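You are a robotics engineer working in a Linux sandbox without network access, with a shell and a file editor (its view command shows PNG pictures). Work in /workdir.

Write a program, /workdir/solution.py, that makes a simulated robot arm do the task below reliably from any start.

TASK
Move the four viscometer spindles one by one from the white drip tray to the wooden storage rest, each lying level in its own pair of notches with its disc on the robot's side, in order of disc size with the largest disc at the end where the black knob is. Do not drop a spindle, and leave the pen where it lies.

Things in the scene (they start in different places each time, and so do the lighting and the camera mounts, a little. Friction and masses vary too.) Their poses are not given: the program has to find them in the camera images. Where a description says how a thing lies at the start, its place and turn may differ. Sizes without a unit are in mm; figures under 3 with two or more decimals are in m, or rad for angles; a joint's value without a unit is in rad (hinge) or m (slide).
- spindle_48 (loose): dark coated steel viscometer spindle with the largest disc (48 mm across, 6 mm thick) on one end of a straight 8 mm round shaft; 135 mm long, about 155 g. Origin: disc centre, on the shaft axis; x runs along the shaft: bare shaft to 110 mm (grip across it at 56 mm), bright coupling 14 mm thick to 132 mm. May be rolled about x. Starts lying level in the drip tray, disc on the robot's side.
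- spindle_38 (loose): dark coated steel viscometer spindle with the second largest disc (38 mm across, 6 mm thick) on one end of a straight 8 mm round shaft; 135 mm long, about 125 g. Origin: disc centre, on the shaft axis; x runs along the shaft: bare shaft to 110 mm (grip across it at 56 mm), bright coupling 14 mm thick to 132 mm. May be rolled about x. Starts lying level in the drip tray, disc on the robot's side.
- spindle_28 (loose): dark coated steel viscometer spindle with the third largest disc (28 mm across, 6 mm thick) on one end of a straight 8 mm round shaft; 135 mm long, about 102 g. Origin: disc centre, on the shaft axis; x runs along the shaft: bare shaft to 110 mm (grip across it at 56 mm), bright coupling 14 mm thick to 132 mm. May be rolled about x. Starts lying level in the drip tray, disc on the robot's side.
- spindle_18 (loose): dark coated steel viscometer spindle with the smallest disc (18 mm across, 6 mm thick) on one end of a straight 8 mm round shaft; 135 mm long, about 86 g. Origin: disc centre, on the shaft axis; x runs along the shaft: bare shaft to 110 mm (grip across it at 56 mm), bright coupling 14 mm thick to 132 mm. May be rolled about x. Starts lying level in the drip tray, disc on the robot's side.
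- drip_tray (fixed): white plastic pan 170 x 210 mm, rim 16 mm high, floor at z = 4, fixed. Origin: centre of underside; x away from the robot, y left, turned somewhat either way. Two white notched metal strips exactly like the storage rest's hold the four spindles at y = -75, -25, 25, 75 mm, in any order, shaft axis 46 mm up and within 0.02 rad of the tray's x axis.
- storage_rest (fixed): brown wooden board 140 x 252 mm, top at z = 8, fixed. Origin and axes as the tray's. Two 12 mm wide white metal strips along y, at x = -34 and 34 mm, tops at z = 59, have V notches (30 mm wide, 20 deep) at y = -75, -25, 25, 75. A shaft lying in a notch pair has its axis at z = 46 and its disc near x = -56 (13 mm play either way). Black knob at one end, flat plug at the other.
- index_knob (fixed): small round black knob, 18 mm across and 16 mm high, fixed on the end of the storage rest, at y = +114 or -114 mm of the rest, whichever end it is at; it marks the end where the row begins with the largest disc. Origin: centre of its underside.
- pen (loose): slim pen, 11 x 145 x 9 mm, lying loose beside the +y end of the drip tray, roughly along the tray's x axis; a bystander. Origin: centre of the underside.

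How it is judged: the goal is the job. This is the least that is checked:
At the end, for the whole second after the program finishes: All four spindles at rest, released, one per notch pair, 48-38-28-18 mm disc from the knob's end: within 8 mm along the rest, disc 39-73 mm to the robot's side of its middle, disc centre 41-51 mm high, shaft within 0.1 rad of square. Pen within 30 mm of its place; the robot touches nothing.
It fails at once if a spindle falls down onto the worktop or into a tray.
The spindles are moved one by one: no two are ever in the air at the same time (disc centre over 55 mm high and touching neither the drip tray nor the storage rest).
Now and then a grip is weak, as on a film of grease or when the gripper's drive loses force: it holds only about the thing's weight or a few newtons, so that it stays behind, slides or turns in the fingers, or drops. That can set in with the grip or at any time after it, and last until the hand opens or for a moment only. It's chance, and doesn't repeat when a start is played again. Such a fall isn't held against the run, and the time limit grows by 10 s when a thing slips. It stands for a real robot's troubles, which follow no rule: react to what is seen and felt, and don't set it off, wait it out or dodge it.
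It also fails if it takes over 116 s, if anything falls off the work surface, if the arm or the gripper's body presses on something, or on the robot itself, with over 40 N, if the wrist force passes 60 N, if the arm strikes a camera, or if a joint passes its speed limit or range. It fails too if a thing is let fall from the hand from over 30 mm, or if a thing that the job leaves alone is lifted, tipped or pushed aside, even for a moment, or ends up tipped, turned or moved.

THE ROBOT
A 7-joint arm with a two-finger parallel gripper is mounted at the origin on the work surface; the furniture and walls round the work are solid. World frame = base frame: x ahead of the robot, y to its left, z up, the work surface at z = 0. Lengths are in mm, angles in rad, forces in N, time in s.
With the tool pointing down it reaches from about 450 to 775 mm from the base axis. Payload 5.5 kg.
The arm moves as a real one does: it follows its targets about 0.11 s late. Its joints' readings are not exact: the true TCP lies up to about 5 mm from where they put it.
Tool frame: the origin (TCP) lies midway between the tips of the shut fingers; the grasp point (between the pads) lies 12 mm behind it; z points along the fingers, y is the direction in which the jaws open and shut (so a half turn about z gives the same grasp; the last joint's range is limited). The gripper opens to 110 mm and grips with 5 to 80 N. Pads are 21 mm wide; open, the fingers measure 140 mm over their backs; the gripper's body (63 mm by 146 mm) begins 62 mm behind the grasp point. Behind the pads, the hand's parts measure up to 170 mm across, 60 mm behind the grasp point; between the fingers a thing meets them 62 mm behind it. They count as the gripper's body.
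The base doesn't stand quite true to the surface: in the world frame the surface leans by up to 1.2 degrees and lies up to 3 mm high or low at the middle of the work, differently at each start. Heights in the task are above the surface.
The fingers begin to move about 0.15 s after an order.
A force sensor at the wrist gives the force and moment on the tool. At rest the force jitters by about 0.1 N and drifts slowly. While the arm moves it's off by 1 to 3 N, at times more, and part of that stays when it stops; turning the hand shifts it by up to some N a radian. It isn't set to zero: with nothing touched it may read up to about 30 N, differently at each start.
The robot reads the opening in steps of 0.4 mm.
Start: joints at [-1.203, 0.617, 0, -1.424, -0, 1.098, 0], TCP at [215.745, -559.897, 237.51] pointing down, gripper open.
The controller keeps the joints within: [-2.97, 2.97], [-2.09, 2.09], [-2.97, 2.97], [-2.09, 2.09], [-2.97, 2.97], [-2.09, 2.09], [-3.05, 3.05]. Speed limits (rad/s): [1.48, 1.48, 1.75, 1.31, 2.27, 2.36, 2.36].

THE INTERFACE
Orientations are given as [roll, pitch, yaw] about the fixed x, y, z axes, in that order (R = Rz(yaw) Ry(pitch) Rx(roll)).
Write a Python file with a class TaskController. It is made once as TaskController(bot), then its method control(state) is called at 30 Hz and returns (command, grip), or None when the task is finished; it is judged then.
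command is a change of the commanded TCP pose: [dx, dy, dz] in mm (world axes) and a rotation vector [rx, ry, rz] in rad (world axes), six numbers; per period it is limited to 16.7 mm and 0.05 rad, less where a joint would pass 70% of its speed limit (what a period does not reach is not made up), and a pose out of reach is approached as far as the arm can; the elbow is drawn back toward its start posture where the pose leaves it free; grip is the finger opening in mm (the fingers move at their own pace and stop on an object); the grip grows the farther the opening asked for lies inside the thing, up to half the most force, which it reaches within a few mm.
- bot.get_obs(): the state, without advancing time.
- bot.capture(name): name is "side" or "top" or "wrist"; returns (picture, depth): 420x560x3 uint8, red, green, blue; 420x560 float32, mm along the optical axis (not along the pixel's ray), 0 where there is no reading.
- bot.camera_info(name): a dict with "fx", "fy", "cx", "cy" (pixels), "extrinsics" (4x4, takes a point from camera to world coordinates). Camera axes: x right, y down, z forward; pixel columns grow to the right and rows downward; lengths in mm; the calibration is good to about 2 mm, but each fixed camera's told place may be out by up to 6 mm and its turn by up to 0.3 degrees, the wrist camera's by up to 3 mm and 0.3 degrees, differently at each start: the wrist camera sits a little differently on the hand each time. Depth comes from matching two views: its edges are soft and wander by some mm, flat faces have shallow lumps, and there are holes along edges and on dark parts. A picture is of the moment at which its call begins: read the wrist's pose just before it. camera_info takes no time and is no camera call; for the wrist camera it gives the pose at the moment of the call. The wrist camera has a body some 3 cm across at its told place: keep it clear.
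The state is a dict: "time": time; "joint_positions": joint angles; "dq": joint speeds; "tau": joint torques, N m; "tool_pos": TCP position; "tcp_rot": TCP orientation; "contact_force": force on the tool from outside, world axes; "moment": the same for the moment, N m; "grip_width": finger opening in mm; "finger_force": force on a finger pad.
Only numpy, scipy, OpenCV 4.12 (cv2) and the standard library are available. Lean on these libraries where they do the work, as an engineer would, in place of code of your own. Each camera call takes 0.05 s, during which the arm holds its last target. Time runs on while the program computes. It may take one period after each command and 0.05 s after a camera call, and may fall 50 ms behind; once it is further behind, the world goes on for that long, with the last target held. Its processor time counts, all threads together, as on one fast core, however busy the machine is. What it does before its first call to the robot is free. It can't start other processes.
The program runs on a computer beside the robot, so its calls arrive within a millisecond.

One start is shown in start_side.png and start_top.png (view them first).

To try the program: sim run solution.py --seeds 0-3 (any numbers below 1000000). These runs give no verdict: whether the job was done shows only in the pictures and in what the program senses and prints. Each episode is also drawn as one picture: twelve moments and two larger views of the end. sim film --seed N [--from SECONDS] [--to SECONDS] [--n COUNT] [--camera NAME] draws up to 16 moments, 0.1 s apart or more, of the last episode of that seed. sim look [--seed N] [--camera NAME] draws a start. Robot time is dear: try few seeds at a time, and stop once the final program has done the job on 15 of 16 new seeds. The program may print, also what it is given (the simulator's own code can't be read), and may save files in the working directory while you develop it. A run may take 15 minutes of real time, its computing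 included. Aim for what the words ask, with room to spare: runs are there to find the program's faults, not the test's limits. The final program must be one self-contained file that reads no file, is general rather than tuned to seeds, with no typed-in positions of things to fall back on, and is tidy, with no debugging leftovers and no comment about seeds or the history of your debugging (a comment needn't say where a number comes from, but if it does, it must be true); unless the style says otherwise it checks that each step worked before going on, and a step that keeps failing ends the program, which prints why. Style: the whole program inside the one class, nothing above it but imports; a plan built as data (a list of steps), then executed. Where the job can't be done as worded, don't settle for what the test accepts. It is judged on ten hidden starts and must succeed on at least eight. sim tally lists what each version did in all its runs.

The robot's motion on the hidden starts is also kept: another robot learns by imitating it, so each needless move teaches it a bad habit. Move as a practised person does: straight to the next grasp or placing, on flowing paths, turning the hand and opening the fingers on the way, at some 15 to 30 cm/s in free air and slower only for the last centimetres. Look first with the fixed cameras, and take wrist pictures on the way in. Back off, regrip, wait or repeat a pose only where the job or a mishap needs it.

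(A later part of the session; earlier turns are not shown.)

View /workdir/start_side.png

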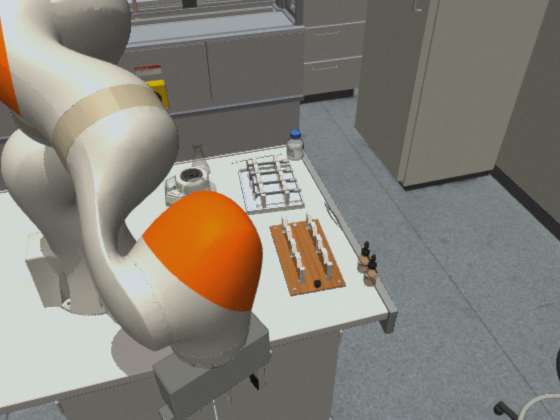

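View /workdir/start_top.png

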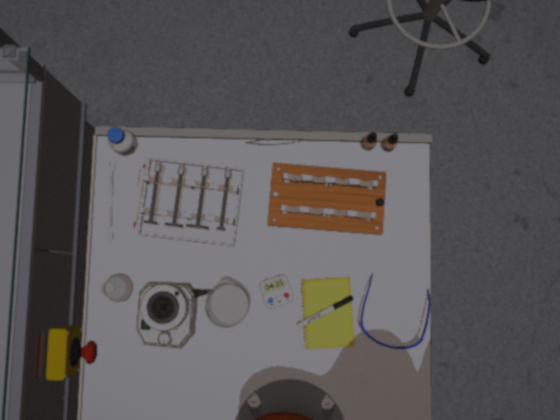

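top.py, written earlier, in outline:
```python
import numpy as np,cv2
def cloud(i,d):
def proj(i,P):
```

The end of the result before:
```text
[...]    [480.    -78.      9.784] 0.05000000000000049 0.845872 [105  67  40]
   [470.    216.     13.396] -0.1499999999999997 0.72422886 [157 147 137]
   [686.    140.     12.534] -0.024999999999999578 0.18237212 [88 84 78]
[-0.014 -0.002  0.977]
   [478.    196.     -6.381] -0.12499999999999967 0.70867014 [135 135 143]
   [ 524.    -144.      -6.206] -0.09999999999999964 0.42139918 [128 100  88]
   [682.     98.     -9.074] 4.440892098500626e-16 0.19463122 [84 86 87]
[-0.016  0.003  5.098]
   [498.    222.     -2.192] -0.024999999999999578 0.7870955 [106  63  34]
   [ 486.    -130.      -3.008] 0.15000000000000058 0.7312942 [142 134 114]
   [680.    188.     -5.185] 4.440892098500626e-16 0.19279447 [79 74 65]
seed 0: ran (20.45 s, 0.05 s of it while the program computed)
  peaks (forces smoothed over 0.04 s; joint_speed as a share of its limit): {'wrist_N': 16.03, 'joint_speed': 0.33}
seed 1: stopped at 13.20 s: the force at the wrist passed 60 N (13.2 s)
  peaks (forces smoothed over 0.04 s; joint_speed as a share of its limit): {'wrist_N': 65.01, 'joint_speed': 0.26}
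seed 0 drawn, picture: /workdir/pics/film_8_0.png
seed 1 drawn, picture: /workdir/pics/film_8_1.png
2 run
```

View /workdir/pics/film_8_1.png

```bash
cd /workdir; ls d; cat > v2.py <<'E'
import pickle,glob,cv2,numpy as np
np.set_printoptions(precision=2,suppress=True,linewidth=200)
log,pics=pickle.load(open('d/q_328266.pkl','rb'))
A=[p[2][...,::-1] for p in pics[1:]];B=[]
from top import cloud
for p in pics[1:]:
    h=cv2.applyColorMap(np.clip((cloud(p[1],p[3])[...,2]+15)*1.7,0,255).astype('u1'),cv2.COLORMAP_TURBO);h[p[3]==0]=0;B.append(h)
g=lambda A:np.vstack([np.hstack([A[j] for j in i]) for i in ((0,1,2),(3,4,5),(6,7,9),(10,11,12))])
cv2.imwrite('a.png',g(A));cv2.imwrite('b.png',g(B))
for st,p,gr in log[230::3]:print('%.2f'%st['time'],p,st['tool_pos']-p,st['contact_force'],st['moment'],gr,'%.1f %.1f'%(st['grip_width'],st['finger_force']),st['joint_positions'][[3]])
E
python3 v2.py
```

View /workdir/a.png

View /workdir/b.png

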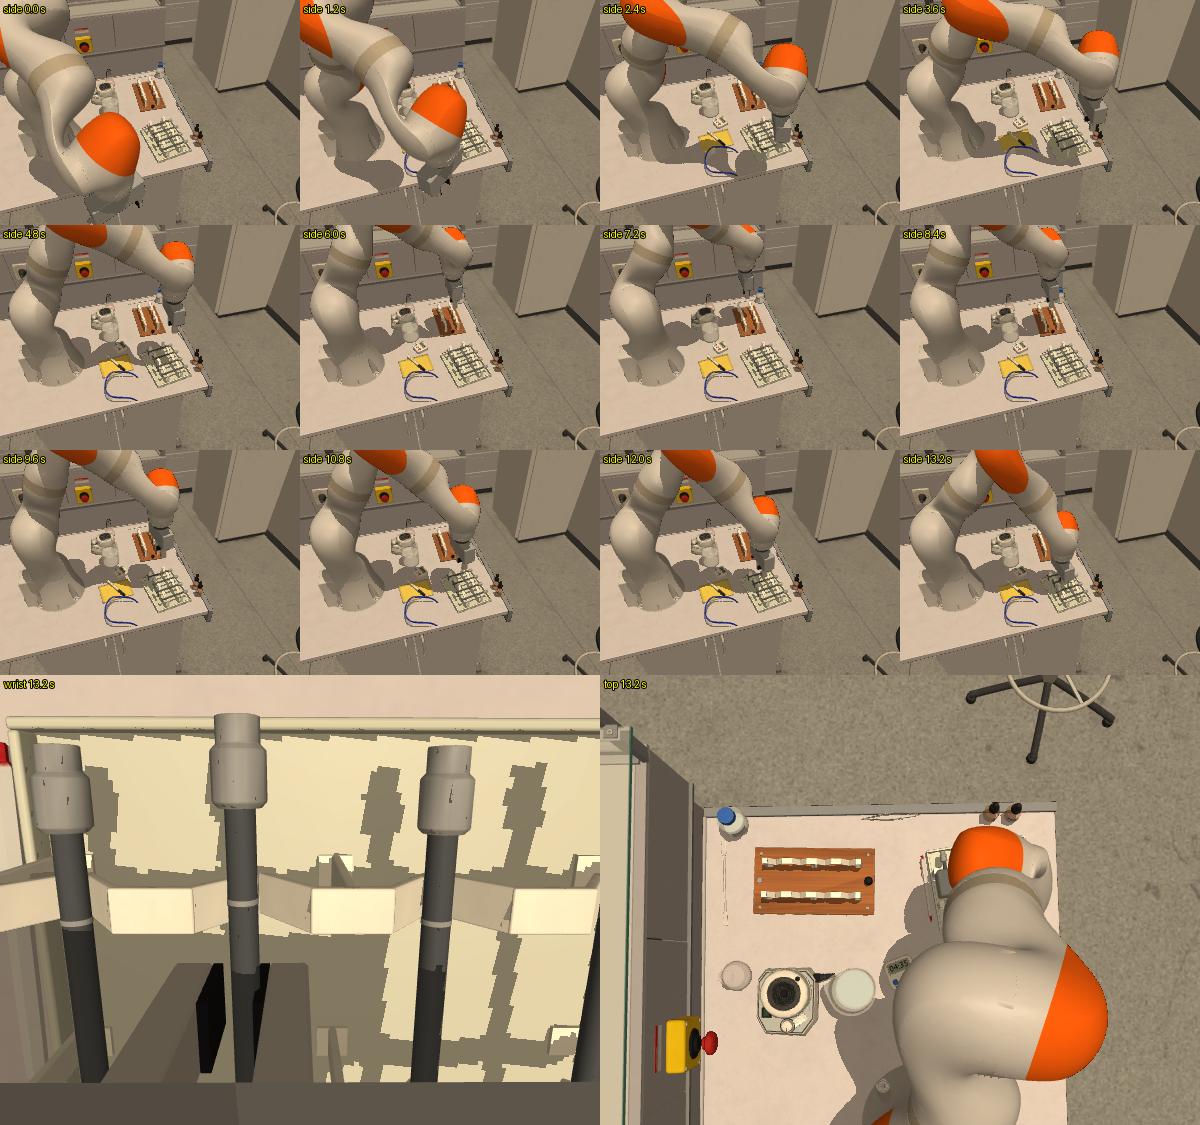

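```text
p_301653.pkl
p_304696.pkl
p_308952.pkl
p_328266.pkl
p_345729.pkl
p_350122.pkl
q_328266.pkl
7.82 [473.74 240.72 213.4 ] [-0.01 -0.2  -0.03] [  3.56   9.7  -16.45] [ 0.48 -0.18 -0.01] 40 40.0 0.0 [-1.68]
7.92 [473.74 240.72 213.4 ] [-0.01 -0.03 -0.  ] [  3.48   9.65 -16.37] [ 0.46 -0.2  -0.01] 40 40.0 0.0 [-1.68]
8.02 [473.74 240.72 212.63] [-0.01 -0.    0.76] [  3.59   9.13 -16.21] [ 0.45 -0.21 -0.01] 40 40.0 0.0 [-1.68]
8.17 [473.74 240.72 202.87] [0.06 0.05 9.81] [  3.14   9.19 -14.64] [ 0.44 -0.19 -0.  ] 40 40.0 0.0 [-1.68]
8.27 [473.74 240.72 186.39] [ 0.13  0.08 19.51] [  3.23   9.34 -14.57] [ 0.45 -0.16 -0.01] 40 40.0 0.0 [-1.68]
8.37 [473.74 240.72 168.95] [ 0.19  0.13 23.03] [  3.09   8.37 -15.75] [ 0.44 -0.19 -0.01] 40 40.0 0.0 [-1.69]
8.47 [473.74 240.72 156.31] [ 0.11  0.06 18.92] [  2.94   8.96 -16.82] [ 0.45 -0.19 -0.01] 40 40.0 0.0 [-1.7]
8.57 [473.74 240.72 153.4 ] [-0.05  0.    7.84] [  3.76   9.13 -18.57] [ 0.47 -0.18 -0.01] 40 40.0 0.0 [-1.71]
8.67 [473.74 240.72 153.4 ] [-0.18 -0.05  1.46] [  3.04   8.8  -17.75] [ 0.45 -0.18 -0.  ] 40 40.0 0.0 [-1.71]
8.77 [473.74 240.72 153.4 ] [-0.07 -0.02  0.21] [  3.5    9.24 -16.55] [ 0.45 -0.19 -0.01] 40 40.0 0.0 [-1.71]
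8.87 [473.74 240.72 153.4 ] [-0.03  0.    0.03] [  3.27   9.29 -16.33] [ 0.47 -0.19 -0.  ] 40 40.0 0.0 [-1.71]
9.02 [473.74 240.72 149.24] [0.   0.02 4.07] [  3.22   9.28 -15.51] [ 0.46 -0.18 -0.01] 40 40.0 0.0 [-1.71]
9.12 [473.74 240.72 139.32] [ 0.12  0.07 11.22] [  3.06   8.8  -14.79] [ 0.45 -0.17 -0.02] 40 40.0 0.0 [-1.72]
9.22 [473.74 240.72 127.48] [ 0.12  0.08 15.13] [  2.96   8.54 -15.7 ] [ 0.45 -0.18  0.  ] 40 40.0 0.0 [-1.72]
9.32 [473.74 240.72 117.56] [ 0.07  0.04 14.1 ] [  3.43   9.31 -16.56] [ 0.45 -0.19  0.01] 40 40.0 0.0 [-1.72]
9.42 [473.74 240.72 113.4 ] [-0.01  0.01  7.95] [  3.31   8.94 -17.  ] [ 0.44 -0.2   0.01] 40 40.0 0.0 [-1.73]
9.52 [473.74 240.72 113.4 ] [-0.14 -0.05  1.8 ] [  3.24   9.03 -17.79] [ 0.46 -0.19 -0.01] 40 40.0 0.0 [-1.73]
9.62 [473.74 240.72 113.4 ] [-0.08 -0.02  0.27] [  3.42   9.02 -16.39] [ 0.45 -0.19 -0.01] 40 40.0 0.0 [-1.73]
9.72 [473.74 240.72 113.4 ] [-0.03  0.    0.03] [  3.13   8.89 -16.23] [ 0.45 -0.18 -0.01] 40 40.0 0.0 [-1.73]
9.87 [473.74 240.72 110.29] [-0.01  0.01  3.1 ] [  3.09   8.81 -16.16] [ 0.44 -0.18 -0.01] 40 40.0 0.0 [-1.73]
9.97 [473.74 240.72  96.8 ] [ 0.12  0.08 14.4 ] [  2.48   8.87 -14.51] [ 0.44 -0.17 -0.  ] 40 40.0 0.0 [-1.73]
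10.07 [473.74 240.72  78.2 ] [ 0.23  0.15 22.92] [  3.56   9.5  -14.95] [ 0.45 -0.19 -0.  ] 40 40.0 0.0 [-1.73]
10.17 [473.74 240.72  60.62] [ 0.2   0.12 24.04] [  2.91   9.96 -16.29] [ 0.45 -0.2  -0.  ] 40 40.0 0.0 [-1.73]
10.27 [473.74 240.72  50.21] [ 0.05  0.05 16.88] [  2.8    9.01 -17.76] [ 0.45 -0.2  -0.  ] 40 40.0 0.0 [-1.73]
10.37 [473.74 240.72  49.4 ] [-0.13 -0.04  5.14] [  3.07   8.79 -18.57] [ 0.46 -0.18 -0.  ] 40 40.0 0.0 [-1.73]
10.47 [473.74 240.72  49.4 ] [-0.19 -0.06  0.82] [  3.72   9.7  -16.92] [ 0.46 -0.19 -0.  ] 40 40.0 0.0 [-1.73]
10.57 [473.74 240.72  49.4 ] [-0.08  0.    0.11] [  3.16   9.18 -16.35] [ 0.46 -0.19 -0.01] 40 40.0 0.0 [-1.73]
10.67 [473.74 240.72  49.4 ] [-0.03 -0.01  0.01] [  3.47   9.46 -16.19] [ 0.46 -0.18 -0.01] 0 40.0 0.0 [-1.73]
10.82 [473.74 240.72  49.4 ] [-0.01  0.01 -0.  ] [  3.26   9.46 -16.23] [ 0.46 -0.19 -0.01] 0 40.0 0.0 [-1.73]
10.92 [473.74 240.72  49.4 ] [-0.    0.02  0.  ] [  3.4    9.37 -16.17] [ 0.46 -0.19 -0.01] 0 30.7 0.0 [-1.73]
11.02 [473.74 240.72  49.4 ] [-0.14 -0.44 -0.03] [  4.48   2.   -12.47] [-1.02 -0.41  0.  ] 0 7.0 40.0 [-1.73]
11.12 [473.74 240.72  49.4 ] [-0.1  -0.47 -0.02] [  1.67   2.91 -12.24] [-0.82  0.06 -0.02] 0 7.0 40.0 [-1.73]
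11.22 [473.74 240.72  49.4 ] [-0.1  -0.47 -0.02] [  1.66   3.16 -12.69] [-0.82  0.07 -0.02] 0 7.0 40.0 [-1.73]
11.32 [473.74 240.72  49.4 ] [-0.12 -0.47 -0.02] [  1.66   2.88 -12.34] [-0.81  0.07 -0.01] 0 7.0 40.0 [-1.73]
11.42 [473.74 240.72  49.4 ] [-0.11 -0.45 -0.01] [  1.75   2.72 -12.18] [-0.81  0.08 -0.02] 0 7.0 40.0 [-1.73]
11.52 [473.74 240.72  49.4 ] [-0.13 -0.46 -0.03] [  1.81   3.07 -12.09] [-0.81  0.06 -0.03] 0 7.0 40.0 [-1.73]
11.62 [473.74 240.72  49.4 ] [-0.11 -0.44 -0.02] [  1.68   3.04 -12.44] [-0.8   0.07 -0.02] 0 7.0 40.0 [-1.73]
11.72 [473.74 240.72  50.21] [-0.1  -0.45 -0.83] [  1.66   3.09 -12.34] [-0.8   0.09 -0.02] 0 7.0 40.0 [-1.73]
11.87 [473.74 240.72  60.62] [ -0.16  -0.33 -10.52] [  2.91   9.31 -19.5 ] [ 0.5  -0.22 -0.01] 0 7.0 40.0 [-1.73]
11.97 [473.74 240.72  78.2 ] [ -0.23  -0.11 -20.89] [  3.35   9.15 -20.31] [ 0.47 -0.22 -0.01] 0 7.0 40.0 [-1.73]
12.07 [473.74 240.72  96.8 ] [ -0.13  -0.06 -24.64] [  3.8    8.91 -18.75] [ 0.46 -0.22 -0.  ] 0 7.0 40.0 [-1.73]
12.17 [473.74 240.72 110.29] [  0.07   0.05 -20.23] [  3.12   9.02 -17.84] [ 0.46 -0.19 -0.  ] 0 7.0 40.0 [-1.73]
12.27 [473.74 240.72 113.4 ] [ 0.2   0.08 -8.4 ] [  2.72   9.34 -15.77] [ 0.47 -0.19 -0.01] 0 7.0 40.0 [-1.73]
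12.37 [473.74 240.72 113.4 ] [ 0.2   0.12 -1.59] [  3.44   9.42 -16.23] [ 0.46 -0.21 -0.01] 0 7.0 40.0 [-1.73]
12.47 [473.74 240.72 113.4 ] [ 0.06  0.05 -0.25] [  3.2    9.51 -17.39] [ 0.44 -0.2  -0.01] 0 7.0 40.0 [-1.73]
12.57 [473.74 240.72 113.4 ] [-0.03 -0.   -0.07] [  3.46   9.41 -17.87] [ 0.44 -0.2  -0.01] 0 7.0 40.0 [-1.73]
12.82 [473.77 238.95 113.37] [-0.05  1.69 -0.02] [  3.46   9.45 -17.91] [ 0.48 -0.22 -0.  ] 0 7.0 40.0 [-1.73]
12.92 [473.85 233.88 113.31] [-0.16  5.62  0.01] [  3.22   9.67 -17.76] [ 0.51 -0.2  -0.01] 0 7.0 40.0 [-1.73]
13.02 [473.99 225.82 113.21] [-0.27  9.72  0.05] [  3.89   9.65 -17.8 ] [ 0.51 -0.2  -0.01] 0 7.0 40.0 [-1.74]
13.12 [474.17 215.12 113.08] [-0.27 13.49  0.12] [  2.98  10.28 -17.43] [ 0.5  -0.19 -0.01] 0 7.0 40.0 [-1.74]
13.22 [474.4  202.1  112.92] [-0.31 16.74  0.14] [  3.19   9.7  -17.41] [ 0.51 -0.21 -0.  ] 0 7.0 40.0 [-1.76]
13.32 [474.65 187.09 112.74] [-0.32 19.59  0.19] [  3.35   9.42 -17.54] [ 0.49 -0.21 -0.  ] 0 7.0 40.0 [-1.77]
13.42 [474.94 170.43 112.53] [-0.34 21.98  0.23] [  3.43  10.38 -17.5 ] [ 0.5  -0.19 -0.01] 0 7.0 40.0 [-1.79]
13.52 [475.24 152.44 112.31] [-0.33 23.93  0.26] [  2.81  10.6  -17.42] [ 0.49 -0.19  0.  ] 0 7.0 40.0 [-1.81]
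13.62 [475.57 133.46 112.08] [-0.33 25.44  0.29] [  2.88   9.84 -18.47] [ 0.47 -0.2  -0.01] 0 7.0 40.0 [-1.82]
13.72 [475.9  113.82 111.84] [-0.35 26.46  0.28] [  2.91   9.98 -17.97] [ 0.48 -0.19  0.01] 0 7.0 40.0 [-1.84]
13.82 [476.24  93.84 111.59] [-0.33 27.06  0.29] [  2.73   8.61 -17.84] [ 0.47 -0.18 -0.01] 0 7.0 40.0 [-1.85]
13.92 [476.58  73.87 111.34] [-0.32 27.17  0.3 ] [  2.44   8.39 -17.94] [ 0.44 -0.18  0.  ] 0 7.0 40.0 [-1.87]
14.02 [476.92  54.23 111.1 ] [-0.33 26.88  0.3 ] [  2.67   9.07 -17.33] [ 0.46 -0.19  0.01] 0 7.0 40.0 [-1.88]
14.12 [477.24  35.25 110.87] [-0.31 26.13  0.29] [  3.47   8.84 -17.17] [ 0.46 -0.19  0.01] 0 7.0 40.0 [-1.89]
14.22 [477.55  17.26 110.65] [-0.23 24.94  0.3 ] [  3.5    8.74 -17.58] [ 0.45 -0.2   0.  ] 0 7.0 40.0 [-1.89]
14.32 [477.84   0.6  110.44] [-0.29 23.26  0.26] [  2.88   8.94 -17.14] [ 0.43 -0.17 -0.01] 0 7.0 40.0 [-1.89]
14.42 [478.09 -14.41 110.26] [-0.27 21.14  0.24] [  3.45   8.82 -17.68] [ 0.43 -0.17  0.02] 0 7.0 40.0 [-1.89]
14.52 [478.31 -27.43 110.1 ] [-0.28 18.6   0.2 ] [  3.15   9.08 -17.3 ] [ 0.43 -0.18  0.01] 0 7.0 40.0 [-1.89]
14.62 [478.5  -38.13 109.97] [-0.22 15.58  0.16] [  3.08   8.19 -17.64] [ 0.43 -0.17  0.  ] 0 7.0 40.0 [-1.89]
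14.72 [478.63 -46.19 109.87] [-0.19 12.09  0.12] [  3.01   8.04 -17.48] [ 0.43 -0.16  0.02] 0 7.0 40.0 [-1.89]
14.82 [478.72 -51.27 109.81] [-0.14  8.17  0.07] [  2.87   8.35 -17.31] [ 0.4  -0.16  0.  ] 0 7.0 40.0 [-1.89]
14.92 [478.75 -53.03 109.78] [-0.1   3.78  0.01] [  3.29   7.71 -18.06] [ 0.4  -0.17  0.01] 0 7.0 40.0 [-1.88]
15.02 [478.75 -53.03 109.78] [-0.06  0.8  -0.03] [  2.74   8.29 -17.84] [ 0.43 -0.17 -0.  ] 0 7.0 40.0 [-1.88]
15.12 [478.75 -53.03 109.78] [-0.05  0.14 -0.04] [  2.99   8.86 -17.59] [ 0.45 -0.15  0.01] 0 7.0 40.0 [-1.88]
15.22 [478.75 -53.03 109.78] [-0.02  0.05 -0.03] [  2.96   8.91 -17.55] [ 0.46 -0.17  0.01] 0 7.0 40.0 [-1.88]
15.37 [478.75 -53.03 107.6 ] [-0.04  0.    2.15] [  2.73   9.14 -17.45] [ 0.47 -0.15  0.01] 0 7.0 40.0 [-1.88]
15.47 [478.75 -53.03  98.12] [ 0.08 -0.   10.09] [  2.88   8.92 -16.04] [ 0.47 -0.14  0.01] 0 7.0 40.0 [-1.88]
15.57 [478.75 -53.03  85.04] [ 0.11 -0.   16.04] [  3.61   8.63 -16.3 ] [ 0.47 -0.18  0.02] 0 7.0 40.0 [-1.88]
15.67 [478.75 -53.03  72.68] [ 0.12 -0.01 16.87] [  3.81   8.92 -17.65] [ 0.47 -0.18  0.01] 0 7.0 40.0 [-1.89]
15.77 [478.75 -53.03  65.36] [-0.    0.   11.85] [  3.29   8.79 -18.41] [ 0.46 -0.16 -0.  ] 0 7.0 40.0 [-1.89]
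15.87 [478.75 -53.03  64.78] [-0.12  0.01  3.62] [  3.28   9.45 -19.35] [ 0.46 -0.17  0.  ] 0 7.0 40.0 [-1.89]
15.97 [478.75 -53.03  64.78] [-0.17  0.04  0.56] [  3.26   9.37 -18.24] [ 0.47 -0.17  0.01] 0 7.0 40.0 [-1.89]
16.07 [478.75 -53.03  64.78] [-0.09  0.01  0.05] [  3.3    8.98 -17.86] [ 0.46 -0.16  0.01] 0 7.0 40.0 [-1.89]
16.17 [478.75 -53.03  64.18] [-0.05  0.01  0.57] [  3.17   9.16 -17.47] [ 0.47 -0.16  0.01] 0 7.0 40.0 [-1.89]
16.32 [478.75 -53.03  62.38] [-0.02  0.01  2.  ] [  2.86   9.27 -17.2 ] [ 0.45 -0.16  0.03] 0 7.0 40.0 [-1.89]
16.42 [478.75 -53.03  60.58] [-0.03  0.01  2.34] [  2.9    8.56 -17.53] [ 0.46 -0.16  0.01] 0 7.0 40.0 [-1.89]
16.52 [478.75 -53.03  58.78] [-0.03  0.01  2.41] [  3.12   9.3  -17.31] [ 0.47 -0.18  0.01] 0 7.0 40.0 [-1.89]
16.62 [478.75 -53.03  56.98] [-0.04  0.01  2.42] [  3.11   8.9  -17.56] [ 0.47 -0.16  0.02] 0 7.0 40.0 [-1.89]
16.72 [478.75 -53.03  55.18] [-0.03  0.01  2.43] [  2.92   9.55 -17.62] [ 0.48 -0.16  0.01] 0 7.0 40.0 [-1.89]
16.82 [478.75 -53.03  53.38] [-0.04  0.01  2.43] [  3.35   9.07 -17.75] [ 0.47 -0.17  0.02] 0 7.0 40.0 [-1.89]
16.92 [478.75 -53.03  51.58] [-0.04  0.02  2.43] [  3.3    8.76 -17.6 ] [ 0.44 -0.16  0.02] 0 7.0 40.0 [-1.89]
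17.02 [478.75 -53.03  49.78] [-0.02 -0.    2.43] [  3.22   8.84 -17.44] [ 0.44 -0.16  0.01] 0 7.0 40.0 [-1.88]
17.12 [478.75 -53.03  48.58] [ 0.01 -0.08  1.86] [  3.43   6.   -13.46] [-0.17 -0.05  0.14] 0 7.0 40.0 [-1.88]
17.22 [478.75 -53.03  48.58] [ 0.17 -0.5   0.59] [ 3.16 -1.16 -6.16] [-1.53  0.02  0.16] 0 7.0 40.1 [-1.88]
17.32 [478.75 -53.03  48.58] [ 0.26 -0.67  0.32] [ 3.   -2.08 -4.88] [-1.69  0.07  0.17] 0 7.0 40.1 [-1.88]
17.42 [478.75 -53.03  48.58] [ 0.26 -0.71  0.28] [ 2.7  -2.24 -4.84] [-1.71  0.08  0.17] 0 7.0 40.1 [-1.88]
17.52 [478.75 -53.03  48.58] [ 0.28 -0.72  0.27] [ 2.66 -2.16 -4.57] [-1.74  0.08  0.16] 40 7.0 40.1 [-1.88]
17.62 [478.75 -53.03  48.58] [ 0.3  -0.7   0.25] [  4.28   6.92 -16.26] [ 0.24 -0.25  0.01] 40 8.5 0.3 [-1.88]
17.72 [478.75 -53.03  48.58] [ 0.   -0.03  0.02] [  2.63   9.39 -16.54] [ 0.45 -0.14 -0.  ] 40 33.3 0.0 [-1.88]
17.82 [478.75 -53.03  48.58] [-0.01  0.01  0.  ] [  2.72   8.77 -16.19] [ 0.46 -0.13  0.  ] 40 39.2 0.0 [-1.88]
17.92 [478.75 -53.03  48.58] [-0.01  0.01 -0.01] [  2.84   8.87 -16.19] [ 0.45 -0.14  0.01] 40 40.0 0.0 [-1.88]
18.02 [478.75 -53.03  48.58] [-0.01  0.01 -0.01] [  2.66   8.91 -16.46] [ 0.45 -0.15  0.01] 40 40.0 0.0 [-1.88]
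18.12 [478.75 -53.03  49.31] [-0.02  0.01 -0.73] [  3.08   9.01 -16.31] [ 0.44 -0.14  0.02] 40 40.0 0.0 [-1.88]
18.27 [478.75 -53.03  58.83] [-0.1   0.01 -9.56] [  3.05   8.91 -18.31] [ 0.44 -0.15  0.  ] 40 40.0 0.0 [-1.88]
18.37 [478.75 -53.03  75.87] [ -0.22   0.04 -20.01] [  2.99   8.6  -17.5 ] [ 0.44 -0.15  0.01] 40 40.0 0.0 [-1.89]
18.47 [478.75 -53.03  95.92] [ -0.11   0.02 -25.78] [  3.34   8.96 -18.13] [ 0.44 -0.16  0.01] 40 40.0 0.0 [-1.89]
18.57 [478.75 -53.03 114.47] [  0.05   0.   -25.66] [  2.81   9.4  -15.88] [ 0.46 -0.15  0.01] 40 40.0 0.0 [-1.89]
18.67 [478.75 -53.03 127.  ] [  0.18  -0.03 -19.4 ] [  2.93   8.69 -15.98] [ 0.47 -0.14  0.  ] 40 40.0 0.0 [-1.88]
18.77 [478.75 -53.03 129.78] [ 0.24 -0.02 -7.78] [  3.04   8.85 -14.02] [ 0.46 -0.15  0.01] 40 40.0 0.0 [-1.88]
18.87 [478.75 -53.03 129.78] [ 0.24 -0.02 -1.45] [  3.31   8.91 -15.25] [ 0.44 -0.17  0.02] 40 40.0 0.0 [-1.88]
18.97 [478.75 -53.03 129.78] [ 0.08  0.   -0.23] [  3.19   8.85 -16.28] [ 0.43 -0.16  0.01] 40 40.0 0.0 [-1.88]
19.07 [478.75 -53.03 129.78] [ 0.    0.01 -0.04] [  3.4    8.6  -16.44] [ 0.44 -0.17  0.03] 40 40.0 0.0 [-1.88]
```

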